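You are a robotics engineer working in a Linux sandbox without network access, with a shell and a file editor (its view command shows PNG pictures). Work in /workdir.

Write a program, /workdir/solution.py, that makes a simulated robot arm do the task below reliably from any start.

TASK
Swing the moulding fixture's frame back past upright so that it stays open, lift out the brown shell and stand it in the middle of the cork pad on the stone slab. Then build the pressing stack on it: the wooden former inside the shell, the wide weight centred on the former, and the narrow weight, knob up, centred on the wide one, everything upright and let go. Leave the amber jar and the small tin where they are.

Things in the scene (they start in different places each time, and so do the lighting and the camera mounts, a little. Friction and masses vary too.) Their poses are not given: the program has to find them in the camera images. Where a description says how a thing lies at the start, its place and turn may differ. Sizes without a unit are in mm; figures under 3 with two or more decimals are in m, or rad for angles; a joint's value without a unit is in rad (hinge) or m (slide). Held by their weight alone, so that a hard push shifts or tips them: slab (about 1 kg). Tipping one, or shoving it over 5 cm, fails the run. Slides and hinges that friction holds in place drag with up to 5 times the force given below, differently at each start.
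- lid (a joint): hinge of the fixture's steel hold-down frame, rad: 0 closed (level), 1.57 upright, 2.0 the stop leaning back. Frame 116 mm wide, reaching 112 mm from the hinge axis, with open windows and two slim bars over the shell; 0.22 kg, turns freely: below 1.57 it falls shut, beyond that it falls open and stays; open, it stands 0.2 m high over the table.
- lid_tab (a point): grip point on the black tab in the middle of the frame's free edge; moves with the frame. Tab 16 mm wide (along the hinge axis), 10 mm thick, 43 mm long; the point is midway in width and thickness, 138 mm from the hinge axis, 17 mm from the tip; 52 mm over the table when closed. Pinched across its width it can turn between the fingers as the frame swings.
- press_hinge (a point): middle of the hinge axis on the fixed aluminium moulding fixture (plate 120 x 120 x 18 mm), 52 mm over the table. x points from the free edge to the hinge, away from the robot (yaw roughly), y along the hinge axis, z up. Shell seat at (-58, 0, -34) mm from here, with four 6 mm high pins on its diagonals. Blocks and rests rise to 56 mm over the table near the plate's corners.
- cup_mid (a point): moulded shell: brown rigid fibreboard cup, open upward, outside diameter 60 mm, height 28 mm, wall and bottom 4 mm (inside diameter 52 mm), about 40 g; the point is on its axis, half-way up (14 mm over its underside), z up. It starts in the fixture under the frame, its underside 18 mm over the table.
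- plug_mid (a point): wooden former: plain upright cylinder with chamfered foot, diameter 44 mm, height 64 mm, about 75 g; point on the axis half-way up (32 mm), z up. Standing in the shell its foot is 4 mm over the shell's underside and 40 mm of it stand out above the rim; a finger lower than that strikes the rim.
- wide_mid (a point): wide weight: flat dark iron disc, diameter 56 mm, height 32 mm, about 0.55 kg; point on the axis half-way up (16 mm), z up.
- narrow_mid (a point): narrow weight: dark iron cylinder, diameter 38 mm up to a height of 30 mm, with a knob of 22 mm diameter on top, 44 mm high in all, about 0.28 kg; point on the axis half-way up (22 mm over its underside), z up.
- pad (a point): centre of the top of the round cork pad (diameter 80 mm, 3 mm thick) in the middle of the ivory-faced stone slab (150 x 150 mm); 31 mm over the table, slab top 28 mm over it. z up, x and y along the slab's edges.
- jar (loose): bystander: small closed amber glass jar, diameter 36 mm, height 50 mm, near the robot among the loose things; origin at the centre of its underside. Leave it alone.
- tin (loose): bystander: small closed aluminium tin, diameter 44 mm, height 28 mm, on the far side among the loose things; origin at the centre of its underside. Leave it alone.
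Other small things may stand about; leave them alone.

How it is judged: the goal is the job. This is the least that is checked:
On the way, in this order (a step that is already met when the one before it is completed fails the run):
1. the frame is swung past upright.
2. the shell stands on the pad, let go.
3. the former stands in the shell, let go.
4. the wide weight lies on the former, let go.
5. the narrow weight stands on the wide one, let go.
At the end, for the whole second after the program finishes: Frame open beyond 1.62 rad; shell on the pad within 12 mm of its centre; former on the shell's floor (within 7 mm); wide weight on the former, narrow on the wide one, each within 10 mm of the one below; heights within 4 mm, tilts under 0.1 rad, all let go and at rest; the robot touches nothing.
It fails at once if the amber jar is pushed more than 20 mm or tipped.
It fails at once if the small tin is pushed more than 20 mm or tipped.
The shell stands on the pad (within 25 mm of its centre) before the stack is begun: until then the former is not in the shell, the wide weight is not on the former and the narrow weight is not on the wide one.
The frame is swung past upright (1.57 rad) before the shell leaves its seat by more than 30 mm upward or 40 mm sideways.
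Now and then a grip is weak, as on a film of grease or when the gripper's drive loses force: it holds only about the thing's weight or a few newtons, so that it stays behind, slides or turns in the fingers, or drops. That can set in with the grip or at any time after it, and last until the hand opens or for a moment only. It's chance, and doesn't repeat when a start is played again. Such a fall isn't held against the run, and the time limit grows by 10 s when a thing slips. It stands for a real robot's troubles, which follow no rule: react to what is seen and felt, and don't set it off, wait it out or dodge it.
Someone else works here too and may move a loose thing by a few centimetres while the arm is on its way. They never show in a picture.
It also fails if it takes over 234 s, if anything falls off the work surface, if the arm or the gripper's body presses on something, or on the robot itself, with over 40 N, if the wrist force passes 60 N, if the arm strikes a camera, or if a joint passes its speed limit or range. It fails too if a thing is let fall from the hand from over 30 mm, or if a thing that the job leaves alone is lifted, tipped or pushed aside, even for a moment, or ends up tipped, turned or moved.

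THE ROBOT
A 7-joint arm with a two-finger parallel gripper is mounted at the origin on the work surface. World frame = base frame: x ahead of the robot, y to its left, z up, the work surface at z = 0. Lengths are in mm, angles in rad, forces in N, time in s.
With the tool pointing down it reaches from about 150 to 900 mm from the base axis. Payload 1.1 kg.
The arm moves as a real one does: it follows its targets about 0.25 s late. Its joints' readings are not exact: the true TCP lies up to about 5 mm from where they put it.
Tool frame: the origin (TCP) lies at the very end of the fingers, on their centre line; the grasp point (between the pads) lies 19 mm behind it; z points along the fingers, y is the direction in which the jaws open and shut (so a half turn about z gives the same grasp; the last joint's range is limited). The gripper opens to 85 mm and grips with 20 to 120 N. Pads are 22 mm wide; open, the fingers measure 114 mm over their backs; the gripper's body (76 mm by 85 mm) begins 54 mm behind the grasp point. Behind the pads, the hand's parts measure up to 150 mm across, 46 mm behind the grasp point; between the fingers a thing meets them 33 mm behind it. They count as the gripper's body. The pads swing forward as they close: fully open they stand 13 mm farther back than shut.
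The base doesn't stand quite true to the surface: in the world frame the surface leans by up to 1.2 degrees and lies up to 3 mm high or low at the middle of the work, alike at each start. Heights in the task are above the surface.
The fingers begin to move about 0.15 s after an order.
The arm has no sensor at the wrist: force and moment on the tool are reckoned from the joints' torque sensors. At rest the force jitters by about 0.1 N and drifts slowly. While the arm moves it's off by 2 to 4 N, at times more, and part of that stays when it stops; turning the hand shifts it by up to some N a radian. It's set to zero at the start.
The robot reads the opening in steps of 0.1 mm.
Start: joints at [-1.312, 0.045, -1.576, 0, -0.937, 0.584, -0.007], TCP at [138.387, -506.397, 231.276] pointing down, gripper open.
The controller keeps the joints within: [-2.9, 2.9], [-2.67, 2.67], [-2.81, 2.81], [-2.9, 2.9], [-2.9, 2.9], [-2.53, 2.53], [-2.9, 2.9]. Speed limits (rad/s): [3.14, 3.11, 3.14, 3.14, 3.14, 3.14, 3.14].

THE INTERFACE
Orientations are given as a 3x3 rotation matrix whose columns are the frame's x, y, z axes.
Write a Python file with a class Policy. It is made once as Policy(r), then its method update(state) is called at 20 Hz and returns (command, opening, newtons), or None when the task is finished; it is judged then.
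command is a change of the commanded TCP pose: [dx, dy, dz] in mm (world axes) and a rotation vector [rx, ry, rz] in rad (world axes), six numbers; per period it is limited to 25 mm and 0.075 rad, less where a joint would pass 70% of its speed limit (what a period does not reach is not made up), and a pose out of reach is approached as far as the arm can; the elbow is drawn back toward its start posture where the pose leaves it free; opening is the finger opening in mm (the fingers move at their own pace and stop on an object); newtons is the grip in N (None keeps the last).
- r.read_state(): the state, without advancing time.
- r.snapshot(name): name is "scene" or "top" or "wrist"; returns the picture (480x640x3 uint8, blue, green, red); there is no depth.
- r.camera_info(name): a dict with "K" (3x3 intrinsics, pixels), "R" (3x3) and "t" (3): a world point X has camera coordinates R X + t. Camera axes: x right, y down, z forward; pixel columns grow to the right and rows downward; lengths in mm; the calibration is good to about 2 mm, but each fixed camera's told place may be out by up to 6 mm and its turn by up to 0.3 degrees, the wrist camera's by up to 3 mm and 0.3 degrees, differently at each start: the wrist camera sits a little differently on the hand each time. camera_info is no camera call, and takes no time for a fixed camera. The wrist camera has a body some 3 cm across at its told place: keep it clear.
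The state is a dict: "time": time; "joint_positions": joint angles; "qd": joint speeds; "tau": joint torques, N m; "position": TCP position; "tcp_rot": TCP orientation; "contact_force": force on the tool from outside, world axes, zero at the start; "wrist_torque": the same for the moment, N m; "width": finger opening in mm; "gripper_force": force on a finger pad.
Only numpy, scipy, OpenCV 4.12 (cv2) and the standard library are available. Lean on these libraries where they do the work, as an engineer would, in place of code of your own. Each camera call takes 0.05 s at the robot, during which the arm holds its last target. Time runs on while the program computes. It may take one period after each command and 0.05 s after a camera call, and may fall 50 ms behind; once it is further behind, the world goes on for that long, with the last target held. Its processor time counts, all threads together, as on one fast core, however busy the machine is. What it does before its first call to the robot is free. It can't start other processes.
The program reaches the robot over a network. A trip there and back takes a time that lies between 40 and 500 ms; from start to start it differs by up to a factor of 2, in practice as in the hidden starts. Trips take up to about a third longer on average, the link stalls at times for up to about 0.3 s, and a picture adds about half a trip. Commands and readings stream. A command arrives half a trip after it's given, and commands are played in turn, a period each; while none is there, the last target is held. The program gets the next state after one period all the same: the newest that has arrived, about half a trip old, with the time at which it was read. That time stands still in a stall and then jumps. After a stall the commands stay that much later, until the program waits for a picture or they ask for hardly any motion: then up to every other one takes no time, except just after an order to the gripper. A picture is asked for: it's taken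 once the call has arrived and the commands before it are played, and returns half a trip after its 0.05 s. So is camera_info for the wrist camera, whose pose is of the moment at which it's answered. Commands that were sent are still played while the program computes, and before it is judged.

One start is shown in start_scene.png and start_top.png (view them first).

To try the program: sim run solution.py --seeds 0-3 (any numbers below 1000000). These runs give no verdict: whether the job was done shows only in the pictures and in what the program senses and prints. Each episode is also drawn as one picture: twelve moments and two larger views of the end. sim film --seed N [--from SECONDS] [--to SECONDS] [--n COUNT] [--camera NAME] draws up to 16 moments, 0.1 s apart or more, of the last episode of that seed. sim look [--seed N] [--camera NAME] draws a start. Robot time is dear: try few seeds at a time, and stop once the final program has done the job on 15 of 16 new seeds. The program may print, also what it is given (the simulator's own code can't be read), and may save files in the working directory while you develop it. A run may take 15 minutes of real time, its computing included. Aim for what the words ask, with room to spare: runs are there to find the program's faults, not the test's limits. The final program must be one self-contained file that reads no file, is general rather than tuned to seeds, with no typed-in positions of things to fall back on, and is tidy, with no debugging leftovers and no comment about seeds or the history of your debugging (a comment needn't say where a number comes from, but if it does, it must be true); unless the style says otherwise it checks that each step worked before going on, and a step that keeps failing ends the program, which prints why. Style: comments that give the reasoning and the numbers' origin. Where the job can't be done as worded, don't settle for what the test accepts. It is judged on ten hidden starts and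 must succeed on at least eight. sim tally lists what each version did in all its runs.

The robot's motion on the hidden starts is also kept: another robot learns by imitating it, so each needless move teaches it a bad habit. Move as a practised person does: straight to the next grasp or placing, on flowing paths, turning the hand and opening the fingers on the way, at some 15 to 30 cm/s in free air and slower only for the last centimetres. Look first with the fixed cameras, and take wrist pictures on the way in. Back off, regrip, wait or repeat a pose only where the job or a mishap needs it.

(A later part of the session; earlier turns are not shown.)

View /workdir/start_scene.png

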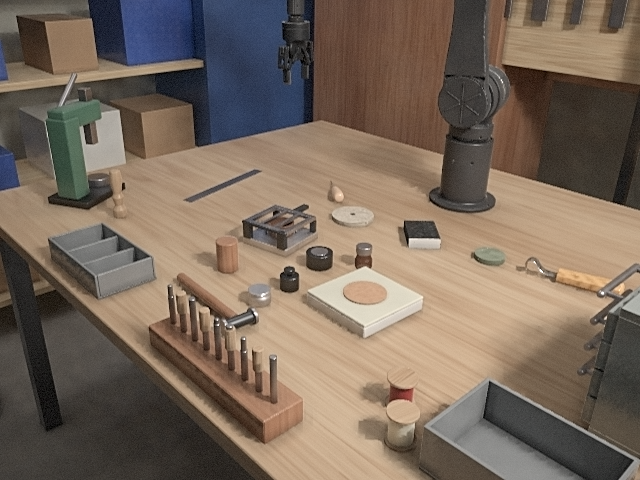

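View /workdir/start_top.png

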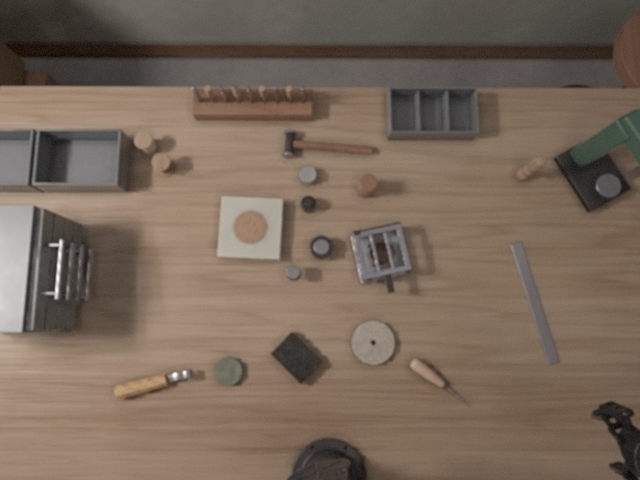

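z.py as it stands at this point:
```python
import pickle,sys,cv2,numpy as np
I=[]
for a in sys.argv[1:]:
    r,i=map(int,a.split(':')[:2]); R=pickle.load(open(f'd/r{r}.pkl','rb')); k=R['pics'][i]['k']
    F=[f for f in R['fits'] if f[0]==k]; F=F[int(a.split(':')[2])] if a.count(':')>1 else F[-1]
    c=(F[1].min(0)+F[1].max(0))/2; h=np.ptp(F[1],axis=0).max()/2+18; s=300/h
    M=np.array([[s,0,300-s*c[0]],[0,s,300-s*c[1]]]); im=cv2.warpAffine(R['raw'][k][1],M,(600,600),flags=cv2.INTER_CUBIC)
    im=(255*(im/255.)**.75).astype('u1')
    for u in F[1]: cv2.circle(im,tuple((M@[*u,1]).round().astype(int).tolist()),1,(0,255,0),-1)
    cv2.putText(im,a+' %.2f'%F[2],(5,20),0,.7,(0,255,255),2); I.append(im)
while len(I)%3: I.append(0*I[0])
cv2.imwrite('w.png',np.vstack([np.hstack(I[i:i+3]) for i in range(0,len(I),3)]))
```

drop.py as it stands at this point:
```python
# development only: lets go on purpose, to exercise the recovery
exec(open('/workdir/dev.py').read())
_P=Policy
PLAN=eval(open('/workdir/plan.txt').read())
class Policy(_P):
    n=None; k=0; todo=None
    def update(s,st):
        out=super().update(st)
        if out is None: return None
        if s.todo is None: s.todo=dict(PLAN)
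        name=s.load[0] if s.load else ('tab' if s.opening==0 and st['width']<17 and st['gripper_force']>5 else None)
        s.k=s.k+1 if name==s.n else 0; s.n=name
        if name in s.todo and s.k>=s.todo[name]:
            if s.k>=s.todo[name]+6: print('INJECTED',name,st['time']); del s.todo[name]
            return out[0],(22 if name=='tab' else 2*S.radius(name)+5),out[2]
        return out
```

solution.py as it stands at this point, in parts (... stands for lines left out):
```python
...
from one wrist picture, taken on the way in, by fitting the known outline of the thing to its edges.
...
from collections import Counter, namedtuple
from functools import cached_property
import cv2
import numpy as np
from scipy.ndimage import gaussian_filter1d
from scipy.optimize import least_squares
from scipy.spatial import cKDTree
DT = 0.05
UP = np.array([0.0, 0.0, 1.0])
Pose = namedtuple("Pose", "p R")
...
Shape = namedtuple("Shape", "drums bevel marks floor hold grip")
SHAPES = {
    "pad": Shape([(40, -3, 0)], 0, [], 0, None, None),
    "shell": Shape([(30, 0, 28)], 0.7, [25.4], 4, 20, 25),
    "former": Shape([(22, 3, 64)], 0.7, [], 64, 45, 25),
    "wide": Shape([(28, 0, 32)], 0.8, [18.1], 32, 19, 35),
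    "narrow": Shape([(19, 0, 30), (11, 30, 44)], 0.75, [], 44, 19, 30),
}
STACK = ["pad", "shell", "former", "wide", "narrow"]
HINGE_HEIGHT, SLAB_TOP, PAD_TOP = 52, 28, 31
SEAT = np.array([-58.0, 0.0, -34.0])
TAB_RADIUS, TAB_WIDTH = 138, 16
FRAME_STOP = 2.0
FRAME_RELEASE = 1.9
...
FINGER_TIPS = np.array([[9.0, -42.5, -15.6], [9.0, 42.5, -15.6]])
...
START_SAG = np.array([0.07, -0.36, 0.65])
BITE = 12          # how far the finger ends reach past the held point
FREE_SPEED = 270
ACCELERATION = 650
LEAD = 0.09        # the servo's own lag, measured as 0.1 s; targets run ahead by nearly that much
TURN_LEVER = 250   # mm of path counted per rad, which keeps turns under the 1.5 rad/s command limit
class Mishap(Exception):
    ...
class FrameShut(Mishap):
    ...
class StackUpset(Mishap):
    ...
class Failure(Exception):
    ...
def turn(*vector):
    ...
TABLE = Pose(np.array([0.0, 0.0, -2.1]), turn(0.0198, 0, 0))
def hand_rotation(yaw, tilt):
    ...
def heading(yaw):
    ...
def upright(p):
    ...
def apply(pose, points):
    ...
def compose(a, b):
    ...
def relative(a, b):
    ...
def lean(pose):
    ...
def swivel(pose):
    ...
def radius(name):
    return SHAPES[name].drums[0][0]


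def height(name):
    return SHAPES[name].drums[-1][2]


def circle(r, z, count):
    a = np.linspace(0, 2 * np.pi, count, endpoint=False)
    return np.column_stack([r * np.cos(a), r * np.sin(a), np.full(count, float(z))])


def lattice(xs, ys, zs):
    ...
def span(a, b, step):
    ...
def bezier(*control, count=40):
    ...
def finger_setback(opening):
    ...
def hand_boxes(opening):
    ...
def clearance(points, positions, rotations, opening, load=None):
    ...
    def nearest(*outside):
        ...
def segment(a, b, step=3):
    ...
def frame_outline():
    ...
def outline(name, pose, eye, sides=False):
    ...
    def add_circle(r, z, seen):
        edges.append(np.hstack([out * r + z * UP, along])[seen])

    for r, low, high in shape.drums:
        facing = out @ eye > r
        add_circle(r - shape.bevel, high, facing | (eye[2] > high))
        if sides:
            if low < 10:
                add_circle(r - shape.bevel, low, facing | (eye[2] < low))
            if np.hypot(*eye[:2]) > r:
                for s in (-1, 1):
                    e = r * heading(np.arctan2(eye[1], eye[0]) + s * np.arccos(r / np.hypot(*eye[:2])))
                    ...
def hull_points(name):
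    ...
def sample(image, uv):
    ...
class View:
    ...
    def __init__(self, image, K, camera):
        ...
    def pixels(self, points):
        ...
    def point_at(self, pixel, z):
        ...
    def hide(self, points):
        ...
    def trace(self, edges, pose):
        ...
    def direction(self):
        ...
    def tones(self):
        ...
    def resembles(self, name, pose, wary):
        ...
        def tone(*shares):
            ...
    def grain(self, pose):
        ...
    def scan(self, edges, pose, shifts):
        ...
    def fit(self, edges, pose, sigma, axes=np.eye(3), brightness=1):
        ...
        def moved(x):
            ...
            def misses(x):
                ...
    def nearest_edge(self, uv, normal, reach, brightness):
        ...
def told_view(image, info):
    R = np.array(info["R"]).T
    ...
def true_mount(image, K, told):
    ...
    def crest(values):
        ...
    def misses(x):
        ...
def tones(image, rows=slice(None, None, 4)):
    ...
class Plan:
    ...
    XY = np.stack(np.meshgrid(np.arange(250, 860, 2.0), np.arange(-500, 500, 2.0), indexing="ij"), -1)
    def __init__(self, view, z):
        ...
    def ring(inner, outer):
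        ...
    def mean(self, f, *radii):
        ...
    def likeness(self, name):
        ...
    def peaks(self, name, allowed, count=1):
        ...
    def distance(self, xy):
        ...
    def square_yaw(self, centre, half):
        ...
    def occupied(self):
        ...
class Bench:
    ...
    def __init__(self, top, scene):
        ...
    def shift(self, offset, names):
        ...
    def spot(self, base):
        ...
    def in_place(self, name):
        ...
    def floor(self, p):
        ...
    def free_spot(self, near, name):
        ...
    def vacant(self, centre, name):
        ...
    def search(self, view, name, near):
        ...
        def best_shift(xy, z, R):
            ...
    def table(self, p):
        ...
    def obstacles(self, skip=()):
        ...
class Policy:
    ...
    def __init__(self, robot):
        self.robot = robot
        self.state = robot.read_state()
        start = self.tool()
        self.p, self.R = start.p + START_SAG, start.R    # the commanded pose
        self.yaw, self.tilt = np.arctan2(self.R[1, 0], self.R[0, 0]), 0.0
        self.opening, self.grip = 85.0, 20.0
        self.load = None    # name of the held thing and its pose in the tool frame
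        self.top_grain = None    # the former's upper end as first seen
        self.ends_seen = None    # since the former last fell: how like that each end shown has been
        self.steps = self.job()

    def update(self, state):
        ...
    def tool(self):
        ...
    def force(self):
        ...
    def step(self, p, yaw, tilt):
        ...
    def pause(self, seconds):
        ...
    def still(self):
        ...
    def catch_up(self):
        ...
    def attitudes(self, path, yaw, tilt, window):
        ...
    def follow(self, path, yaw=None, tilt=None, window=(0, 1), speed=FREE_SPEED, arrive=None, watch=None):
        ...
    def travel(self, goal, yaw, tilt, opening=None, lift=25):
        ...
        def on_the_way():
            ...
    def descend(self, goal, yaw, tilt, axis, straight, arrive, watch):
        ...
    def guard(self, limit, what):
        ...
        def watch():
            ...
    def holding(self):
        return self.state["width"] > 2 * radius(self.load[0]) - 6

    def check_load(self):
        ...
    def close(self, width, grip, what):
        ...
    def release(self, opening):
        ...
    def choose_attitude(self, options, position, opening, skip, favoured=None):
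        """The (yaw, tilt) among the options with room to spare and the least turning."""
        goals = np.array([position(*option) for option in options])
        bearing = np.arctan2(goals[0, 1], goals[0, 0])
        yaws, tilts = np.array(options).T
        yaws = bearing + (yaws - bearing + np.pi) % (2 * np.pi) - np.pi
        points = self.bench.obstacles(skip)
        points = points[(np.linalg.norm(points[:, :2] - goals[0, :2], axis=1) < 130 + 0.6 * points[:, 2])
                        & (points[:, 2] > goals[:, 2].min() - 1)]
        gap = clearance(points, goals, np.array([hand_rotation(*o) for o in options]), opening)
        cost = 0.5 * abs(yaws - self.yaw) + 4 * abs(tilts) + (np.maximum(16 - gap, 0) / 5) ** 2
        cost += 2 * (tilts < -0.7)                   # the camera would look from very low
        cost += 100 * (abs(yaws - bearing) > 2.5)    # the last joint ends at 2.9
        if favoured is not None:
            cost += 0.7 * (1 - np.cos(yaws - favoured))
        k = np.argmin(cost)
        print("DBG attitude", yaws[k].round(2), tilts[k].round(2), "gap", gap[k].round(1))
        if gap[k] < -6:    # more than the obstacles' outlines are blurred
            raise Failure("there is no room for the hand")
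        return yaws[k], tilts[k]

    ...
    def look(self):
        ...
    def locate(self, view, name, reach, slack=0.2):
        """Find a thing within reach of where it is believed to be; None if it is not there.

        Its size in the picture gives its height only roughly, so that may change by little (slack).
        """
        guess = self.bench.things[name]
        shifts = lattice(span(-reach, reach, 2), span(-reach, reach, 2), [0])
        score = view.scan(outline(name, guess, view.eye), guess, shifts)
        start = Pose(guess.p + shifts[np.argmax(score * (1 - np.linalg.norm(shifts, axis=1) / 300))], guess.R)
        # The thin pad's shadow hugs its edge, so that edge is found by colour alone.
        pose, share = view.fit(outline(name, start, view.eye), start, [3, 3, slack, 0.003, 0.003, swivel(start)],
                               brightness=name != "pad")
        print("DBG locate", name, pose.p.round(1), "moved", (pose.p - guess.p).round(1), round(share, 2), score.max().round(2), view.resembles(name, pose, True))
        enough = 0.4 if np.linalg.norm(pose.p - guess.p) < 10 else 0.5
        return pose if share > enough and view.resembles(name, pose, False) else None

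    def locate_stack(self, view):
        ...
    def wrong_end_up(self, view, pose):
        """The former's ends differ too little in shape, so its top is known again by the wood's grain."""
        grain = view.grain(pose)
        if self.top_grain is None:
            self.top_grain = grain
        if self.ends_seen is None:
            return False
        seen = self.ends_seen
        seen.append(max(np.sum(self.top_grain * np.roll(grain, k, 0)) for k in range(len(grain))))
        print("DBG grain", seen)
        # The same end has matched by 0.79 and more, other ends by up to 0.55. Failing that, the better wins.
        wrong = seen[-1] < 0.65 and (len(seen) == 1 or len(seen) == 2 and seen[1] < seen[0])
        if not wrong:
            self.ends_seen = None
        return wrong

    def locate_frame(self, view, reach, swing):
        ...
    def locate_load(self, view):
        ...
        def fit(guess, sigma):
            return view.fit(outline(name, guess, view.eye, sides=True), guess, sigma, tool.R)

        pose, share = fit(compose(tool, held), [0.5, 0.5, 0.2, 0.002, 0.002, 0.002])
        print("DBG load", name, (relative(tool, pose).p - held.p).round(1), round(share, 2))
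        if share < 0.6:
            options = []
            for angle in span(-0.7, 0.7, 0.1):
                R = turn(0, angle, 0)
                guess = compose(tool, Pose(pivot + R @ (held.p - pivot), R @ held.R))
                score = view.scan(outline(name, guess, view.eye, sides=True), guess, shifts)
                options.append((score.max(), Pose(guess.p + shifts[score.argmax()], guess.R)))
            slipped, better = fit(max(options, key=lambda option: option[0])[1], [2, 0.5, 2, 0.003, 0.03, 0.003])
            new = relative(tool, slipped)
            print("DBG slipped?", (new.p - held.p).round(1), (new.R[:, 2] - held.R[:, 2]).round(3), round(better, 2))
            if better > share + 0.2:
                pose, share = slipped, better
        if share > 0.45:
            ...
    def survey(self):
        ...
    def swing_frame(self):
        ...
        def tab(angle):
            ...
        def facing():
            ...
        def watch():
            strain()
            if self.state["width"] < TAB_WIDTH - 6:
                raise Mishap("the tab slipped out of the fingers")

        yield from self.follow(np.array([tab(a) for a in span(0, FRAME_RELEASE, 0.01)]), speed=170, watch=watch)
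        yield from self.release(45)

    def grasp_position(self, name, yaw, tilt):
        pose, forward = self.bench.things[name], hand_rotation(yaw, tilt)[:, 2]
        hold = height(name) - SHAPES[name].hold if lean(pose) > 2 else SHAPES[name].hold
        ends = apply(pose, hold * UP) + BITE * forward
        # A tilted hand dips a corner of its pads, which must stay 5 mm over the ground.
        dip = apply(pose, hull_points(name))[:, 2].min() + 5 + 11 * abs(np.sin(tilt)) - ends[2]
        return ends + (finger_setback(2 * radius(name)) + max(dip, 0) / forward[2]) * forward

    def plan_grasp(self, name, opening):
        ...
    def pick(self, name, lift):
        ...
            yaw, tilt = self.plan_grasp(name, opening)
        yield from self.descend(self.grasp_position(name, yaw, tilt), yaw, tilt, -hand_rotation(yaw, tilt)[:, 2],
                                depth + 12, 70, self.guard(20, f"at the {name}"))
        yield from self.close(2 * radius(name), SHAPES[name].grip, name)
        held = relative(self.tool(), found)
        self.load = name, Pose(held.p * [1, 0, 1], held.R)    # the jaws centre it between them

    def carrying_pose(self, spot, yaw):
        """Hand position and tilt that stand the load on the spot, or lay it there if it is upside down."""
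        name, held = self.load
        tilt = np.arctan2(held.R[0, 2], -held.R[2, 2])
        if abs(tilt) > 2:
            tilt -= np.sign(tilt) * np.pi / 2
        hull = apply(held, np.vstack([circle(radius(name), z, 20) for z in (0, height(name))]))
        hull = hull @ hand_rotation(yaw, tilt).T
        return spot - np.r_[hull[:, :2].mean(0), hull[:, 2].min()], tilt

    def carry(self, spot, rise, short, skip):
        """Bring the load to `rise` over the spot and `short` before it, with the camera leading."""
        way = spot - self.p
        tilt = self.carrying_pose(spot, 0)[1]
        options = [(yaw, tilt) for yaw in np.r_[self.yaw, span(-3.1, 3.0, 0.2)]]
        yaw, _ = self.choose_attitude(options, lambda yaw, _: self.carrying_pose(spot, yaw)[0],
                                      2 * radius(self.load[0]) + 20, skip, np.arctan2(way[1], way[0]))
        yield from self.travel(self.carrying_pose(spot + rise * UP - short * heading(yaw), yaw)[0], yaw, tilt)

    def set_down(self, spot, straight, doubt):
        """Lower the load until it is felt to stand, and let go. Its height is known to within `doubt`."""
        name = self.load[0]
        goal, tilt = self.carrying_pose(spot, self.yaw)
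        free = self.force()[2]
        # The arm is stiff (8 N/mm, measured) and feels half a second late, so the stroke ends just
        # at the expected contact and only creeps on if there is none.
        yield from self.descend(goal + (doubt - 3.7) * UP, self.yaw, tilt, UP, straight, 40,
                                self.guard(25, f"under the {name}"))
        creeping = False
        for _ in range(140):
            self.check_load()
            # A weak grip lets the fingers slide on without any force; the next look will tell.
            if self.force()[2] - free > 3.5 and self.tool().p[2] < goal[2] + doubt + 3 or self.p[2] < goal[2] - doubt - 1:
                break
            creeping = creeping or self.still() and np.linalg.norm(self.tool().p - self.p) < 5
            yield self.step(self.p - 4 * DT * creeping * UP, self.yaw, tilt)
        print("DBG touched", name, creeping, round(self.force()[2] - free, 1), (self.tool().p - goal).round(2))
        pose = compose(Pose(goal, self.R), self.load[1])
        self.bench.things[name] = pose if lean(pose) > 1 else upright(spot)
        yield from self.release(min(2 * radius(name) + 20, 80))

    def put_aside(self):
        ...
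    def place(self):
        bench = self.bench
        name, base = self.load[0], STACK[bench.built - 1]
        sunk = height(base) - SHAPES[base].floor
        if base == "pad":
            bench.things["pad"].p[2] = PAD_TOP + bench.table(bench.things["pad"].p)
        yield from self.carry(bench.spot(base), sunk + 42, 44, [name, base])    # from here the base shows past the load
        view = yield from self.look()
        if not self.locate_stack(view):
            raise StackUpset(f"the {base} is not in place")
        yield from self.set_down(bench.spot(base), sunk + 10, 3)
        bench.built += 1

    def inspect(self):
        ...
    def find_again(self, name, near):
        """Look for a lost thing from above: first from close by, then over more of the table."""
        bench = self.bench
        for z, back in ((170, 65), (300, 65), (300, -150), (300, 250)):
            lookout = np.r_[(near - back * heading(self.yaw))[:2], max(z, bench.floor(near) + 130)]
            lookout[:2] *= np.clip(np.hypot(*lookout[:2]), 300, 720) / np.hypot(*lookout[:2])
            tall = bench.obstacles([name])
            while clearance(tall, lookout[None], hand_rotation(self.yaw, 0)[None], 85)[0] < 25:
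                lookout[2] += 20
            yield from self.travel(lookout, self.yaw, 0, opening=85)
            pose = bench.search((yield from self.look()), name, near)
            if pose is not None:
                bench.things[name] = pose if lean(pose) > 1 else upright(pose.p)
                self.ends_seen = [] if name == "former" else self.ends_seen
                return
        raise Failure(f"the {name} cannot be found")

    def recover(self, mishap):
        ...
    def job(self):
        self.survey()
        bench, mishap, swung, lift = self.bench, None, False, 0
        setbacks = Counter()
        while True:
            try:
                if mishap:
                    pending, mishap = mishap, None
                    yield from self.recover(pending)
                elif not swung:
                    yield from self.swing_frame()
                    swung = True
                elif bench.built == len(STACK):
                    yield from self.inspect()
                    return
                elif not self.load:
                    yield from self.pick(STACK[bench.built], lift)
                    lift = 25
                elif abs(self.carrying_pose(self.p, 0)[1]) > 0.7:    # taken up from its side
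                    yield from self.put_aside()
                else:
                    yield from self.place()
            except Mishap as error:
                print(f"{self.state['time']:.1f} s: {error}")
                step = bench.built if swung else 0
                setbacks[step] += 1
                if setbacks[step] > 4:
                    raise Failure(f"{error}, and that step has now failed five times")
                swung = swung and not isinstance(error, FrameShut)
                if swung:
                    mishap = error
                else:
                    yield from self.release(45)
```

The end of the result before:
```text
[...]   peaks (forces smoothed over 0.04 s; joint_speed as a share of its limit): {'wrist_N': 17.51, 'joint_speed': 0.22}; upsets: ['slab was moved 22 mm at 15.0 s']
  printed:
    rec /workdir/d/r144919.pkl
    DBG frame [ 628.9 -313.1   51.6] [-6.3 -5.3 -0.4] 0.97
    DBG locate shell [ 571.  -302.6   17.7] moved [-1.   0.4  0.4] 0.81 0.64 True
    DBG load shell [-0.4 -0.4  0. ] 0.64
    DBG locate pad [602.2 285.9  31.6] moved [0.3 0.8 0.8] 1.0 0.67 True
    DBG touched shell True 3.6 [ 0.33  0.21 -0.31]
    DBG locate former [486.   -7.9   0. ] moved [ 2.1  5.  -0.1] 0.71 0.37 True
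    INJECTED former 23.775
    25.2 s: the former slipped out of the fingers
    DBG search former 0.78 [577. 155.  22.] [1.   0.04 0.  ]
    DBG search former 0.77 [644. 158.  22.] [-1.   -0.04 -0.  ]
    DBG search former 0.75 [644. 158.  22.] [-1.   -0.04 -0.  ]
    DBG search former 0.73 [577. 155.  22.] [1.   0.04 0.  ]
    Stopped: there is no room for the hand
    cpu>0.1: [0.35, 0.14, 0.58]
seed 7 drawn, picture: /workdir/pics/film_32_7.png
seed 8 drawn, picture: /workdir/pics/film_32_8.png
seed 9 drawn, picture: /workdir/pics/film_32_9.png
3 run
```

```bash
cd /workdir; cat > pk.py <<'E'
import pickle,sys,numpy as np
np.set_printoptions(precision=1,suppress=True,linewidth=200)
for r in sys.argv[1:]:
    L=pickle.load(open(f'd/r{r}.pkl','rb'))['log']; F=np.array([np.linalg.norm(l[0]['contact_force']) for l in L]); o=[]
    for _ in range(3):
        k=F.argmax(); l=L[k]; o.append('%.1fs %s %s z%.0f w%.0f'%(l[0]['time'],l[0]['contact_force'],l[5],l[1][2],l[0]['width'])); F[max(k-30,0):k+30]=0
    print(r,' | '.join(o))
E
python3 pk.py 145003 144988 6 7 8 9; python3 ev.py 145003 144988 144919 117938 6 7 9 | grep -v "^('"; python3 z.py 144988:3 144988:5 144988:8 144988:11 145003:3 145003:6
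```

View /workdir/w.png

```text
145003 31.1s [ -4.5 -11.8  30.2] former z70 w46 | 54.4s [-1.9  1.6 22.1] None z5 w55 | 12.7s [-4.6  0.1 17. ] shell z63 w58
144988 92.6s [-2.   0.9 21.1] wide z8 w55 | 13.9s [ 1.9 -0.7 20. ] shell z46 w60 | 83.8s [-1.8  1.7 17.4] None z31 w43
6 12.4s [ 4.  -5.8 24.9] None z22 w59 | 7.0s [  1.9 -16.1  11. ] None z40 w15 | 9.1s [ 2.4 -8.8 13.5] None z170 w15
7 11.9s [-4.8  4.8 24. ] None z24 w59 | 6.3s [-6.5 20.3 11.7] None z41 w16 | 29.0s [-9.7  6.4 18.4] None z4 w55
8 25.6s [-5.8 -2.2 16.8] None z82 w43 | 16.4s [-4.1 -3.3 17.1] None z36 w58 | 11.5s [-4.5  0.9 16.4] None z22 w59
9 13.1s [ 1.3 -5.  20.4] None z23 w59 | 45.6s [-2.2 -0.7 18.9] wide z28 w55 | 7.5s [  2.4 -10.5  13.9] None z40 w15
shell
  145003 [ 0.1   0.03 -0.27] 0.62 free [-1.15  0.03  0.24] tilt 0.037 0.69
  144988 [-0.11 -0.07 -0.15] 0.66 free [-0.73 -0.16 -0.14] tilt 0.029 0.68
  144919 [-0.04 -0.02  0.04] 0.64 free [-0.65  0.06  0.33] tilt 0.017 0.67
  117938 [ 0.16 -0.04 -0.25] 0.64 free [-0.16  0.09 -0.51] tilt 0.036 0.74
  6 [-0.2  -0.02 -0.08] 0.68 free [-1.07  0.03  0.28] tilt 0.032 0.72
  7 [-0.13 -0.06  0.29] 0.62 free [-1.49 -0.15  1.71] tilt 0.026 0.66
  9 [-0.38 -0.15  0.11] 0.67 free [-1.48 -0.1   1.13] tilt 0.032 0.76
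former
  145003 [0.08 0.02 0.04] 0.64 free [ 0.72  0.09 -3.  ] tilt -0.002 0.68
  144988 [ 0.17 -0.03 -0.04] 0.86 free [ 0.34 -0.08  0.07] tilt -0.008 0.85
  117938 [ 0.02  0.03 -0.16] 0.69 free [ 0.24  0.1  -1.87] tilt 0.008 0.83
  6 [ 0.34 -0.1  -0.06] 0.73 free [ 2.11 -0.02 -0.04] tilt -0.032 0.85
  7 [ 0.02  0.31 -0.05] 0.66 free [ 0.32  0.53 -0.31] tilt -0.002 0.73
  9 [ 0.    0.01 -0.08] 0.73 free [-0.23  0.02 -0.19] tilt 0.007 0.75
  9 [-0.17  0.17  0.12] 0.68 free [-1.28  0.14  0.74] tilt 0.013 0.70
wide
  145003 [0.   0.02 0.  ] 0.80 free [ 0.    0.03 -0.  ] tilt -0.000 0.80
  144988 [ 0.01 -0.01  0.14] 0.83 free [ 0.2  -0.01  0.21] tilt -0.011 0.83
  117938 [0.07 0.01 0.06] 0.84 free [0.35 0.02 0.09] tilt -0.015 0.90
  117938 [-0.06 -0.02  0.15] 0.79 free [ 0.   -0.04  0.36] tilt -0.010 0.83
  6 [ 0.15 -0.07 -0.31] 0.83 free [ 0.11 -0.08 -0.63] tilt 0.008 0.82
  7 [-0.35  0.17  0.44] 0.81 free [-0.33  0.07  0.97] tilt -0.018 0.83
  9 [ 0.21  0.06 -0.32] 0.85 free [ 0.35  0.1  -0.64] tilt 0.002 0.82
narrow
  145003 [-0.11 -0.02  0.05] 0.74 free [-0.43 -0.06  0.11] tilt 0.011 0.74
  144988 [-0.18  0.02  0.27] 0.64 free [-0.5   0.02  0.76] tilt 0.005 0.67
  117938 [-0.03  0.02 -0.03] 0.63 free [-3.52 -0.02  2.6 ] tilt 0.059 0.79
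  6 [-0.12 -0.06  0.07] 0.70 free [-0.33 -0.07  0.5 ] tilt -0.001 0.68
  7 [-0.47 -0.02  0.53] 0.75 free [-1.38 -0.11  1.53] tilt 0.011 0.80
  9 [-0.41 -0.05  0.39] 0.82 free [-1.06 -0.07  0.89] tilt 0.014 0.79
```

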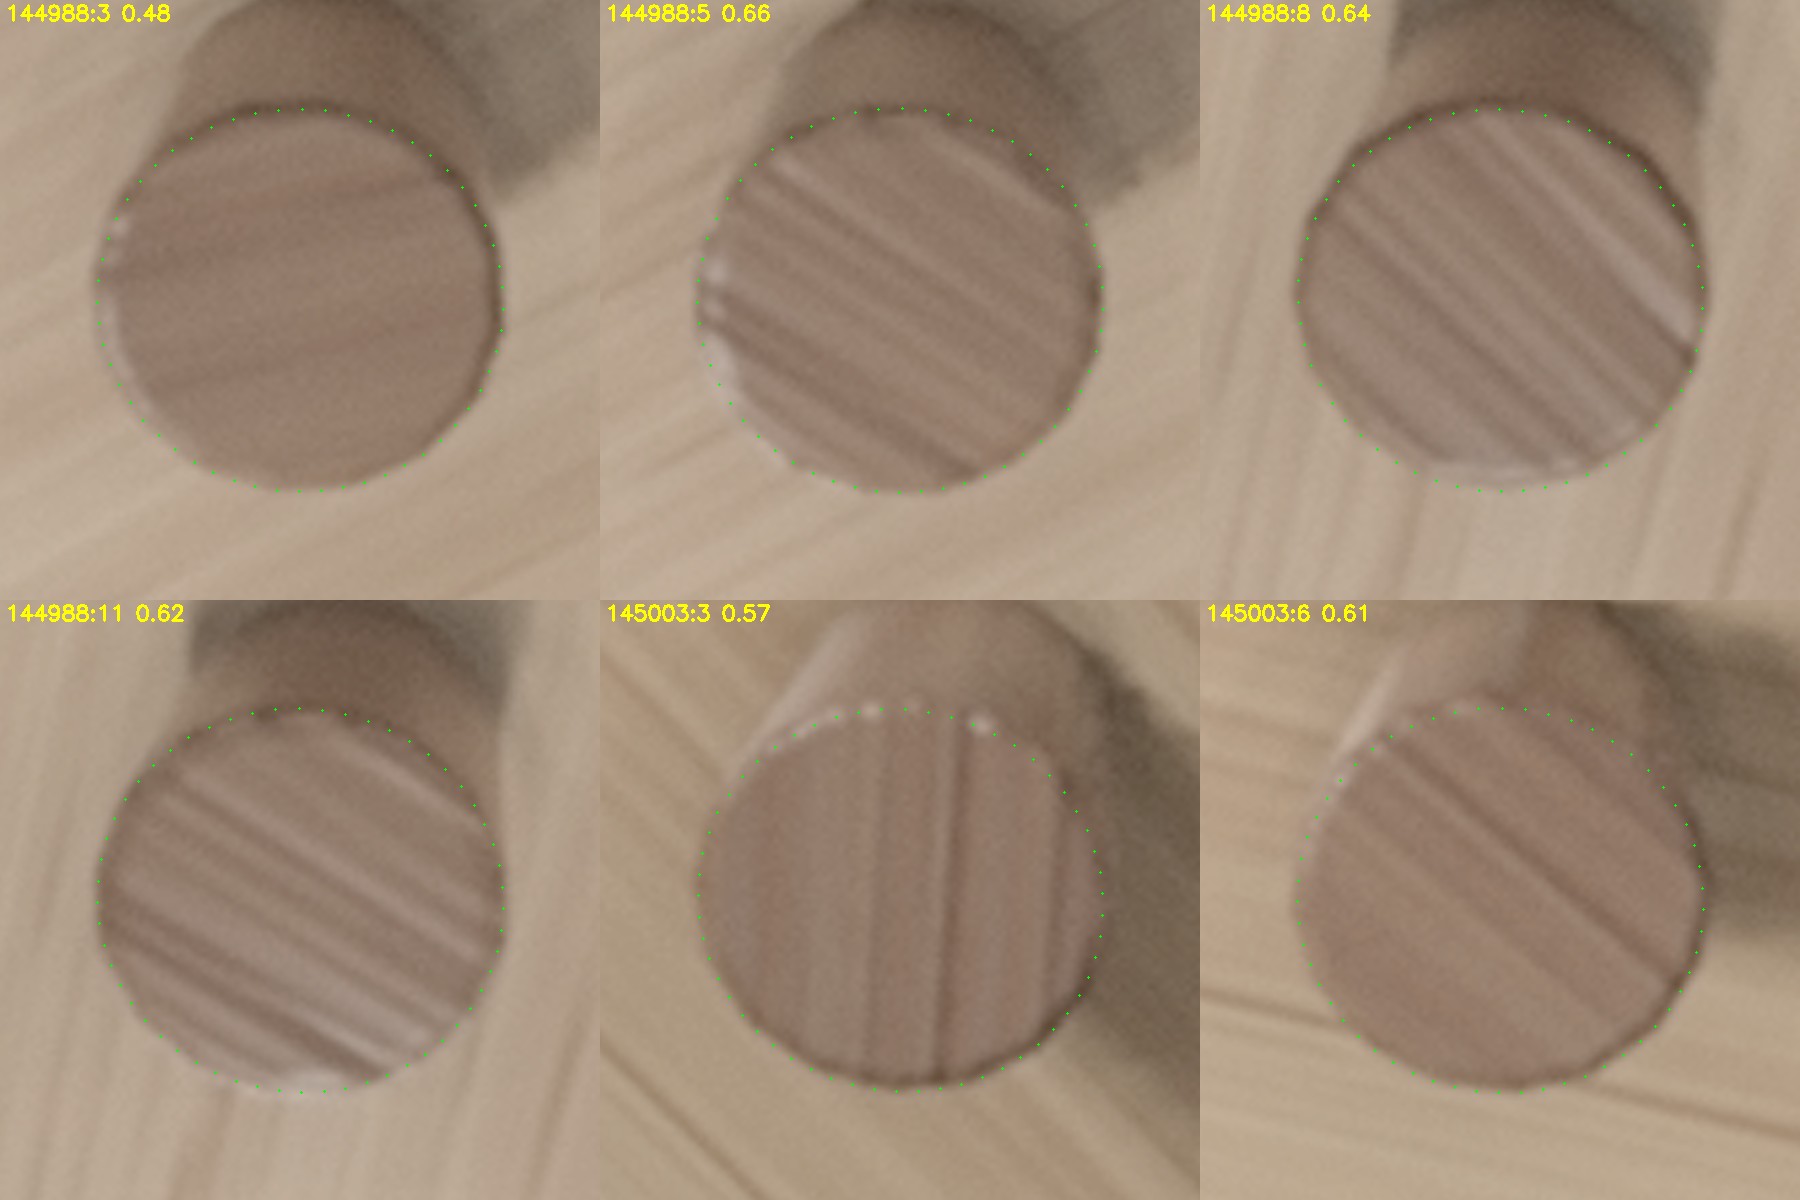

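```bash
cd /workdir; python3 - <<'E'
s=open('solution.py').read()
def rep(a,b):
    global s
    assert s.count(a)==1,(s.count(a),a)
    s=s.replace(a,b)
def between(a,b,new):
    global s
    i=s.index(a); j=s.index(b,i) if b else len(s)
    s=s[:i]+new+s[j:]
rep('''self.ends_seen = [] if name == "former" else self.ends_seen''','''if name == "former" and lean(pose) > 1:
                    self.ends_seen = []''')
rep("# since the former last fell: how","# since the former last toppled: how")
rep('''        # The same end has matched by 0.79 and more, other ends by up to 0.55. Failing that, the better wins.
        wrong = seen[-1] < 0.65''','''        # Different ends have matched by up to 0.55. In another light the same end may do no better,
        # so a poor match has the other end shown too, and the better of the two wins.
        wrong = seen[-1] < 0.6''')
rep('''        enough = 0.4 if np.linalg.norm(pose.p - guess.p) < 10 else 0.5
        return pose if share > enough and''','''        enough = 0.72 if np.linalg.norm(pose.p - guess.p) < 10 else 0.85
        return pose if share + score.max() > enough and''')
rep('''def circle(r, z, count):''','''def by_the_ends(held):
    """Whether a thing with this pose in the tool frame has its axis along the line of the jaws."""
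    return abs(held.R[1, 2]) > 0.7


def girth(name, held):
    """Opening at which the pads meet the thing."""
    return height(name) if by_the_ends(held) else 2 * radius(name)


def opening_for(name, held):
    return min(girth(name, held) + 22, 80)


def circle(r, z, count):''')
rep('''self.state["width"] > 2 * radius(self.load[0]) - 6''','''self.state["width"] > girth(*self.load) - 6''')
rep('''        if gap[k] < -6:    # more than the obstacles' outlines are blurred
            raise Failure("there is no room for the hand")
        return yaws[k], tilts[k]
''','''        return yaws[k], tilts[k], gap[k]
''')
rep('''"""The (yaw, tilt) among the options with room to spare and the least turning."""''','''"""The yaw and tilt among the options with room to spare and the least turning, and that room."""''')
between("    def grasp_position(","    def carrying_pose(",'''    def as_held(self, name, yaw, tilt):
        return relative(Pose(self.p, hand_rotation(yaw, tilt)), self.bench.things[name])

    def grasp_position(self, name, yaw, tilt):
        pose, forward, held = self.bench.things[name], hand_rotation(yaw, tilt)[:, 2], self.as_held(name, yaw, tilt)
        hold = height(name) - SHAPES[name].hold if lean(pose) > 2 else SHAPES[name].hold
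        ends = apply(pose, (height(name) / 2 if by_the_ends(held) else hold) * UP) + BITE * forward
        # A tilted hand dips a corner of its pads, which must stay 5 mm over the ground.
        dip = apply(pose, hull_points(name))[:, 2].min() + 5 + 11 * abs(np.sin(tilt)) - ends[2]
        return ends + (finger_setback(girth(name, held)) + max(dip, 0) / forward[2]) * forward

    def plan_grasp(self, name):
        """Yaw, tilt and opening with which to come at the thing."""
        pose = self.bench.things[name]

        def best(options, favoured=None):
            opening = opening_for(name, self.as_held(name, *options[0]))
            yaw, tilt, gap = self.choose_attitude(options, lambda *a: self.grasp_position(name, *a),
                                                  opening, [name], favoured)
            return gap, yaw, tilt, opening

        # A fallen thing is given a quarter turn at a time, with the hand leaning 45 degrees each way.
        if lean(pose) > 2:
            plan = best([(yaw, np.pi / 4) for yaw in ALL_YAWS])
        elif lean(pose) > 1:
            yaw = np.arctan2(pose.R[1, 2], pose.R[0, 2])
            plan = best([(yaw, -np.pi / 4), (yaw + np.pi, np.pi / 4)])
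            if plan[0] < 2:    # it has rolled up against something: take it away by its ends first
                plan = max(plan, best([(yaw - np.pi / 2, 0), (yaw + np.pi / 2, 0)]))
        else:    # a tilt gets the hand in under the open frame; facing the pad saves turning later
            way = self.bench.things["pad"].p - pose.p
            options = [(self.yaw, 0)] + [(yaw, tilt) for tilt in (0, -0.2, 0.2, -0.4, 0.4, -0.6) for yaw in ALL_YAWS]
            plan = best(options, None if name == "shell" else np.arctan2(way[1], way[0]))
        if plan[0] < -6:    # more than the obstacles' outlines are blurred
            raise Failure(f"there is no room for the hand around the {name}")
        return plan[1:]

    def pick(self, name, lift):
        bench = self.bench
        pose = bench.things[name]
        if lean(pose) < 1 and pose.p[2] < 10:
            pose.p[2] = bench.table(pose.p)
        yaw, tilt, opening = self.plan_grasp(name)
        depth = height(name) - SHAPES[name].hold + BITE if lean(pose) < 1 else 45
        hover = self.grasp_position(name, yaw, tilt) - max(depth + 50, 85) * hand_rotation(yaw, tilt)[:, 2]
        yield from self.travel(hover, yaw, tilt, opening, lift)
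        view = yield from self.look()
        if name == "shell" and view.fit(frame_outline(), bench.hinge, [0.5] * 3 + [0.002] * 3)[1] > 0.55:
            raise FrameShut("the frame has fallen shut")
        found = self.locate(view, name, 50)
        if found is None:
            raise Mishap(f"the {name} is not where it was")
        if name == "former" and lean(found) < 1 and self.wrong_end_up(view, found):
            bench.things[name] = Pose(found.p + height(name) * UP, turn(np.pi, 0, 0))
            return
        bench.things[name] = found
        if np.linalg.norm(found.p - pose.p) > 10 or lean(pose) > 1:
            yaw, tilt, self.opening = self.plan_grasp(name)
            if max(abs(yaw - self.yaw), 3 * abs(tilt - self.tilt)) > 0.9:    # too much of a turn for the descent
                return
        yield from self.descend(self.grasp_position(name, yaw, tilt), yaw, tilt, -hand_rotation(yaw, tilt)[:, 2],
                                depth + 12, 70, self.guard(20, f"at the {name}"))
        yield from self.close(girth(name, self.as_held(name, yaw, tilt)), SHAPES[name].grip, name)
        held = relative(self.tool(), found)
        off_centre = apply(held, height(name) / 2 * UP) * [0, 1, 0]    # which the jaws take out
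        self.load, self.slid = (name, Pose(held.p - off_centre, held.R)), False

''')
rep('''        tilt = np.arctan2(held.R[0, 2], -held.R[2, 2])
''','''        tilt = 0.0 if by_the_ends(held) else np.arctan2(held.R[0, 2], -held.R[2, 2])
''')
rep('''"""Hand position and tilt that stand the load on the spot, or lay it there if it is upside down."""''','''"""Hand position and tilt that put the load on the spot: standing, if a quarter turn will do."""''')
rep('''        options = [(yaw, tilt) for yaw in np.r_[self.yaw, span(-3.1, 3.0, 0.2)]]
        yaw, _ = self.choose_attitude(options, lambda yaw, _: self.carrying_pose(spot, yaw)[0],
                                      2 * radius(self.load[0]) + 20, skip, np.arctan2(way[1], way[0]))''','''        options = [(yaw, tilt) for yaw in (self.yaw, *ALL_YAWS)]
        yaw = self.choose_attitude(options, lambda yaw, _: self.carrying_pose(spot, yaw)[0],
                                   opening_for(*self.load), skip, np.arctan2(way[1], way[0]))[0]''')
rep("yield from self.release(min(2 * radius(name) + 20, 80))","yield from self.release(opening_for(*self.load))")
rep("sunk + 10, 3)","sunk + 10, 5.5 if self.slid else 3)")
rep("                pose, share = slipped, better\n","                pose, share, self.slid = slipped, better, True\n")
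rep("        self.top_grain = None ","        self.slid = False\n        self.top_grain = None ")
rep("elif abs(self.carrying_pose(self.p, 0)[1]) > 0.7:    # taken up from its side","elif by_the_ends(self.load[1]) or abs(self.carrying_pose(self.p, 0)[1]) > 0.7:    # it had fallen over")
rep("BITE = 12 ","ALL_YAWS = np.linspace(-np.pi, np.pi, 32, endpoint=False)\nBITE = 12 ")
rep("e = r * heading(","e = 0.987 * r * heading(")
open('solution.py','w').write(s)
E
(sim run drop.py --seeds 9;  sim run dev.py --seeds 10-17) > out.txt; grep -v -E "DBG (look|travel|mount|closed|stack|attitude|load)|drawn" out.txt | cut -c1-170
```

```text
seed 9: ran (57.06 s, 1.18 s of it while the program computed)
  peaks (forces smoothed over 0.04 s; joint_speed as a share of its limit): {'wrist_N': 18.34, 'joint_speed': 0.22}; upsets: ['slab was moved 22 mm at 15.1 s']
  printed:
    rec /workdir/d/r125842.pkl
    DBG frame [ 628.8 -313.    51.6] [-6.4 -5.3 -0.4] 0.99
    DBG locate shell [ 571.  -302.5   17.7] moved [-0.9  0.4  0.4] 0.76 0.65 True
    DBG locate pad [602.4 285.9  31.5] moved [0.5 0.8 0.7] 1.0 0.65 True
    DBG touched shell True 3.9 [0.57 0.25 0.05]
    DBG locate former [486.   -8.2  -0. ] moved [ 2.1  4.7 -0.1] 0.64 0.39 True
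    INJECTED former 23.6833
    25.1 s: the former slipped out of the fingers
    DBG search former 0.88 [549. 152.   0.] [0. 0. 1.]
    DBG search former 0.85 [549. 152.   0.] [0. 0. 1.]
    DBG search former 0.67 [549. 152.   0.] [ 0. -0.  1.]
    DBG search former 0.57 [301. 305.  22.] [-0.02  1.    0.  ]
    DBG locate former [548.2 152.1   0.2] moved [-0.4  0.1 -0.1] 0.79 0.42 True
    DBG locate shell [604.6 286.5  31.8] moved [2.2 0.7 0.3] 0.7 0.49 True
    DBG touched former True 3.7 [ 0.19  0.01 -0.67]
    DBG locate wide [494.  102.1   0.3] moved [2.2 3.  0.1] 0.95 0.65 True
    DBG locate former [605.6 286.6  35.6] moved [ 2.1  0.4 -0. ] 0.82 0.59 True
    DBG touched wide True 4.8 [ 0.21  0.08 -0.85]
    DBG locate narrow [ 537.3 -113.7    0.1] moved [5.4 1.2 0.1] 0.71 0.42 True
    DBG locate wide [606.8 287.5  99.8] moved [2.2 1.1 0.2] 1.0 0.68 True
    DBG touched narrow False 5.1 [ 0.69 -0.13  1.23]
    DBG bare 0.6071428571428571
    DBG locate narrow [606.7 286.4 131.7] moved [ 1.  -0.6  0. ] 0.74 0.34 True
    cpu>0.1: [0.25, 0.12, 0.66, 0.15, 0.16]
1 run
seed 10: ran (51.08 s, 0.61 s of it while the program computed)
  peaks (forces smoothed over 0.04 s; joint_speed as a share of its limit): {'wrist_N': 22.58, 'joint_speed': 0.24}
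  printed:
    rec /workdir/d/r104854.pkl
    DBG frame [554.5 106.1  51.8] [ 3.6  1.9 -0.2] 0.98
    DBG locate shell [503.8 134.6  17.9] moved [-0.2  0.1  0.3] 0.68 0.74 True
    DBG locate pad [ 645.1 -318.2   30.1] moved [-0.9  1.3 -0.7] 1.0 0.69 True
    DBG touched shell True 4.7 [ 0.44 -0.46 -0.27]
    DBG locate former [459.9 -13.7  -0.3] moved [-2.1 -0.2  0. ] 0.73 0.48 True
    DBG locate shell [ 646.8 -319.1   30.3] moved [ 1.7 -0.9  0.1] 0.69 0.59 True
    DBG touched former True 4.1 [ 0.18 -0.48 -1.12]
    DBG locate wide [710.6  16.1  -0.5] moved [ 2.5 -0.4 -0.1] 0.88 0.74 True
    DBG locate former [ 647.  -320.5   34.2] moved [ 1.  -1.8 -0.1] 0.62 0.43 True
    DBG touched wide True 3.6 [ 0.12 -0.56  0.07]
    DBG locate narrow [ 441.8 -140.    -0.3] moved [-0.3 -0.4  0.1] 0.72 0.55 True
    DBG locate wide [ 647.7 -321.5   98.2] moved [ 1.2 -1.9  0. ] 0.96 0.7 True
    DBG touched narrow True 3.9 [ 0.18 -0.32  0.02]
    DBG bare 0.6071428571428571
    DBG locate narrow [ 648.4 -321.5  130.2] moved [ 1.4 -1.  -0. ] 0.75 0.4 True
    cpu>0.1: [0.32, 0.13]
seed 11: ran (50.28 s, 0.52 s of it while the program computed)
  peaks (forces smoothed over 0.04 s; joint_speed as a share of its limit): {'wrist_N': 19.63, 'joint_speed': 0.3}
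  printed:
    rec /workdir/d/r104826.pkl
    DBG frame [495.3 387.1  52.5] [9.4 0.1 0.5] 0.89
    DBG locate shell [437.1 391.8  18.7] moved [-0.5  0.2  0.4] 0.88 0.73 True
    DBG locate pad [ 476.  -341.1   30.9] moved [-1.6 -4.7 -0.3] 1.0 0.73 True
    DBG touched shell True 4.6 [ 0.59 -0.65  0.26]
    DBG locate former [439.5 156.3   0.4] moved [-0.1  6.8  0.1] 0.64 0.59 True
    DBG locate shell [ 477.2 -342.6   31.1] moved [ 1.1 -1.5  0.2] 0.7 0.53 True
    DBG touched former True 3.6 [-0.16 -0.78 -0.19]
    DBG locate wide [715.3 -34.2   0.1] moved [ 1.7 -1.7 -0.1] 0.98 0.76 True
    DBG locate former [ 476.1 -344.    35. ] moved [-0.5 -2.1  0. ] 0.55 0.45 True
    DBG touched wide False 5.3 [ 0.03 -0.49  0.31]
    DBG locate narrow [ 500.7 -181.6    0.2] moved [ 3.1 -1.1  0.1] 0.69 0.53 True
    DBG locate wide [ 476.5 -344.2   99. ] moved [ 0.1 -1.2 -0.1] 0.93 0.73 True
    DBG touched narrow True 4.1 [ 0.12 -0.16 -0.44]
    DBG bare 0.6428571428571429
    DBG locate narrow [ 477.5 -344.8  131. ] moved [ 1.1 -1.3  0. ] 0.57 0.39 True
    cpu>0.1: [0.34, 0.12]
seed 12: ran (50.16 s, 0.43 s of it while the program computed)
  peaks (forces smoothed over 0.04 s; joint_speed as a share of its limit): {'wrist_N': 16.85, 'joint_speed': 0.31}
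  printed:
    rec /workdir/d/r105226.pkl
    DBG frame [ 697.1 -178.    51.2] [ 3.2 -6.4 -0.8] 1.0
    DBG locate shell [ 637.5 -177.3   17.4] moved [-1.8  0.7  0.4] 0.79 0.66 True
    DBG locate pad [573.3 366.   31.9] moved [0.  6.  1.5] 1.0 0.79 True
    DBG touched shell True 3.8 [ 0.27 -0.04 -0.68]
    DBG locate former [442.2 -16.7  -0.1] moved [-3.   3.3 -0. ] 0.59 0.5 True
    DBG locate shell [574.9 366.8  32.1] moved [1.6 0.8 0.2] 0.7 0.53 True
    DBG touched former True 2.2 [ 0.06  0.01 -1.93]
    DBG locate wide [643.3 105.    0.1] moved [0. 1. 0.] 0.99 0.68 True
    DBG locate former [576.  367.3  36. ] moved [2.  0.9 0. ] 0.8 0.67 True
    DBG touched wide True 3.9 [ 0.19 -0.05 -0.62]
    DBG locate narrow [560.5   6.    0.1] moved [5.3 4.  0.2] 0.79 0.53 True
    DBG locate wide [576.5 368.  100.1] moved [1.4 1.2 0.1] 1.0 0.72 True
    DBG touched narrow True 4.1 [ 0.3  -0.22 -0.9 ]
    DBG bare 0.5535714285714286
    DBG locate narrow [577.5 368.2 132.1] moved [ 1.7  0.7 -0. ] 0.73 0.45 True
    cpu>0.1: [0.3, 0.14]
seed 13: ran (46.21 s, 0.64 s of it while the program computed)
  peaks (forces smoothed over 0.04 s; joint_speed as a share of its limit): {'wrist_N': 16.33, 'joint_speed': 0.23}; upsets: ['slab was moved 32 mm at 14.1 s']
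  printed:
    rec /workdir/d/r105287.pkl
    DBG frame [ 683.  -151.9   51.9] [-0.9 -5.  -0.1] 1.0
    DBG locate shell [ 624.6 -148.5   17.9] moved [-0.7  0.3  0.4] 0.84 0.68 True
    DBG locate pad [607.1 320.7  31.1] moved [-0.2 -0.6  0.2] 1.0 0.74 True
    DBG touched shell True 3.5 [0.45 0.27 0.36]
    DBG locate former [559.1 -19.8  -0.1] moved [-0.3  5.  -0.1] 0.75 0.38 True
    DBG locate shell [609.6 321.4  31.5] moved [2.5 0.8 0.4] 0.56 0.48 True
    DBG touched former True 3.7 [ 0.13 -0.03 -0.74]
    DBG locate wide [617.5 151.8   0. ] moved [0.1 2.5 0. ] 0.96 0.71 True
    DBG locate former [610.  321.5  35.3] moved [1.6 0.5 0.1] 0.86 0.6 True
    DBG touched wide True 4.0 [ 0.21  0.07 -0.25]
    DBG locate narrow [657.4  64.1   0.1] moved [8.  8.8 0.1] 0.79 0.48 True
    DBG locate wide [611.2 322.1  99.6] moved [2.  0.8 0.3] 0.96 0.71 True
    DBG touched narrow True 3.8 [ 0.27  0.05 -0.01]
    DBG bare 0.5803571428571429
    DBG locate narrow [611.7 322.1 131.5] moved [ 1.5  0.5 -0. ] 0.67 0.36 True
    cpu>0.1: [0.31, 0.14, 0.1]
seed 14: ran (47.13 s, 0.65 s of it while the program computed)
  peaks (forces smoothed over 0.04 s; joint_speed as a share of its limit): {'wrist_N': 14.78, 'joint_speed': 0.28}
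  printed:
    rec /workdir/d/r173444.pkl
    DBG frame [ 536.9 -357.1   51. ] [  2.2 -11.4  -1. ] 0.99
    DBG locate shell [ 479.7 -368.2   17.3] moved [-0.7  1.8  0.3] 0.71 0.67 True
    DBG slipped? [-1.6  0.  -0.4] [ 0.045 -0.002  0.001] 0.69
    DBG locate pad [658.7 140.1  31.7] moved [0.2 0.2 1.4] 1.0 0.73 True
    DBG touched shell True 4.1 [ 0.24 -0.05 -0.81]
    DBG locate former [ 542.7 -131.9   -0.3] moved [ 0.2  8.1 -0.1] 0.73 0.41 True
    DBG locate shell [660.6 140.9  32. ] moved [1.9 0.8 0.3] 0.62 0.48 True
    DBG touched former True 3.6 [-0.01 -0.11 -1.39]
    DBG locate wide [ 700.7 -140.3   -0.2] moved [4.3 3.7 0. ] 0.98 0.68 True
    DBG locate former [662.  140.9  35.7] moved [ 2.4  0.4 -0.2] 0.91 0.59 True
    DBG touched wide True 5.0 [ 0.15  0.06 -0.42]
    DBG locate narrow [517.4  70.5   0.4] moved [ 9.  10.6  0.2] 0.8 0.4 True
    DBG locate wide [663.5 141.   99.8] moved [2.7 0.3 0.1] 0.99 0.72 True
    DBG touched narrow True 3.8 [ 0.33 -0.   -1.16]
    DBG bare 0.6071428571428571
    DBG locate narrow [664.2 141.7 131.8] moved [2.  0.8 0. ] 0.71 0.33 True
    cpu>0.1: [0.3, 0.14]
seed 15: ran (51.03 s, 0.67 s of it while the program computed)
  peaks (forces smoothed over 0.04 s; joint_speed as a share of its limit): {'wrist_N': 20.87, 'joint_speed': 0.27}
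  printed:
    rec /workdir/d/r176237.pkl
    DBG frame [565.6 364.9  50.6] [ 0.7  0.5 -1.4] 0.98
    DBG locate shell [508.3 377.2  17. ] moved [-0.5  0.5  0.4] 0.59 0.62 True
    DBG slipped? [-0.4 -0.1 -2.1] [0.051 0.002 0.002] 0.74
    DBG locate pad [ 630.6 -193.    31.1] moved [-0.2  0.3  1. ] 1.0 0.75 True
    DBG touched shell True 4.2 [ 0.33 -0.33  1.47]
    DBG locate former [534.4  -1.8  -0.5] moved [-0.4 -0.5  0. ] 0.82 0.39 True
    DBG locate shell [ 633.  -194.1   31.3] moved [ 2.5 -1.1  0.2] 0.53 0.5 True
    DBG touched former True 4.3 [-0.01 -0.48 -1.32]
    DBG locate wide [435.9  52.9  -0.5] moved [ 3.1 -1.8  0.1] 0.82 0.71 True
    DBG locate former [ 633.5 -195.4   35.2] moved [ 1.7 -1.9 -0.1] 0.68 0.54 True
    DBG touched wide True 3.6 [ 0.19 -0.35 -1.52]
    DBG locate narrow [692.8  27.3  -0.5] moved [12.1  0.6  0. ] 0.66 0.52 True
    DBG locate wide [ 634.2 -196.    99.2] moved [ 1.6 -1.5 -0. ] 0.95 0.73 True
    DBG touched narrow True 3.9 [ 0.13 -0.18 -0.71]
    DBG bare 0.5535714285714286
    DBG locate narrow [ 635.3 -195.4  131.1] moved [ 1.9 -0.2 -0.1] 0.55 0.44 True
    cpu>0.1: [0.33, 0.13]
seed 16: ran (50.38 s, 0.58 s of it while the program computed)
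  peaks (forces smoothed over 0.04 s; joint_speed as a share of its limit): {'wrist_N': 18.61, 'joint_speed': 0.34}; upsets: ['slab was moved 20 mm at 14.6 s']
  printed:
    rec /workdir/d/r176370.pkl
    DBG frame [ 657.8 -283.2   50.2] [ 4.7  1.  -1.8] 1.0
    DBG locate shell [ 600.  -291.    16.4] moved [-0.7  1.3  0.3] 0.73 0.61 True
    DBG locate pad [518.4 301.   32.2] moved [-0.2 -0.7  2.4] 1.0 0.66 True
    DBG touched shell True 4.4 [ 0.12  0.09 -1.13]
    DBG locate former [698.3 -91.7  -0.7] moved [5.7 6.6 0. ] 0.71 0.44 True
    DBG locate shell [520.4 301.8  32.5] moved [2.  0.7 0.3] 0.68 0.44 True
    DBG touched former True 4.4 [ 0.2  -0.02 -0.53]
    DBG locate wide [499.  -37.4  -0.1] moved [2.4 0.8 0.3] 0.95 0.65 True
    DBG locate former [521.9 302.3  36.4] moved [ 2.5  0.9 -0. ] 1.0 0.65 True
    DBG touched wide True 2.7 [ 0.1  -0.1  -1.07]
    DBG locate narrow [613.7  93.2   0.1] moved [11.   7.5  0.1] 0.79 0.46 True
    DBG locate wide [523.7 303.8 100.3] moved [ 3.1  2.  -0. ] 0.97 0.68 True
    DBG touched narrow True 5.2 [ 0.14  0.04 -0.81]
    DBG bare 0.6160714285714286
    DBG locate narrow [523.6 303.7 132.3] moved [ 1.4  0.9 -0. ] 0.59 0.36 True
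    cpu>0.1: [0.33, 0.14]
seed 17: ran (56.32 s, 0.75 s of it while the program computed)
  peaks (forces smoothed over 0.04 s; joint_speed as a share of its limit): {'wrist_N': 18.8, 'joint_speed': 0.22}
  printed:
    rec /workdir/d/r179667.pkl
    DBG frame [642.2 265.1  52.7] [14.5 -7.   0.7] 0.89
    DBG locate shell [583.6 262.1  18.6] moved [-0.9  1.3  0.2] 0.86 0.71 True
    DBG locate pad [ 404.4 -327.4   31.6] moved [-0.1 -0.3  0.1] 1.0 0.76 True
    DBG touched shell True 4.6 [ 0.69 -0.74  0.6 ]
    DBG locate former [481.4  41.7   0.5] moved [-5.1  2.9 -0.1] 0.7 0.46 True
    DBG locate shell [ 404.8 -328.7   31.7] moved [ 0.4 -1.2  0.1] 0.62 0.49 True
    DBG touched former True 6.2 [-0.12 -0.63 -0.22]
    DBG locate wide [569.8  37.5   0.4] moved [-2.7  0.7 -0.2] 0.83 0.67 True
    32.8 s: the wide slipped out of the fingers
    DBG search wide 1.39 [565.  36.   1.] [-0.  0.  1.]
    DBG locate wide [564.9  35.7   0.4] moved [-0.3 -0.7 -0.2] 0.84 0.7 True
    DBG locate former [ 402.7 -330.5   35.7] moved [-1.9 -2.5  0. ] 0.45 0.44 True
    DBG touched wide True 3.6 [ 0.31 -0.39 -0.31]
    DBG locate narrow [677.8  28.1   0.7] moved [-0.7  3.2  0. ] 0.69 0.53 True
    DBG locate wide [ 403.7 -330.2   99.6] moved [ 0.  -0.9 -0. ] 0.98 0.71 True
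    DBG touched narrow True 6.5 [ 0.24 -0.2   0.54]
    DBG bare 0.6071428571428571
    DBG locate narrow [ 404.6 -330.6  131.7] moved [ 0.9 -0.9  0. ] 0.62 0.41 True
    cpu>0.1: [0.29, 0.12, 0.14, 0.12, 0.14]
8 run
```

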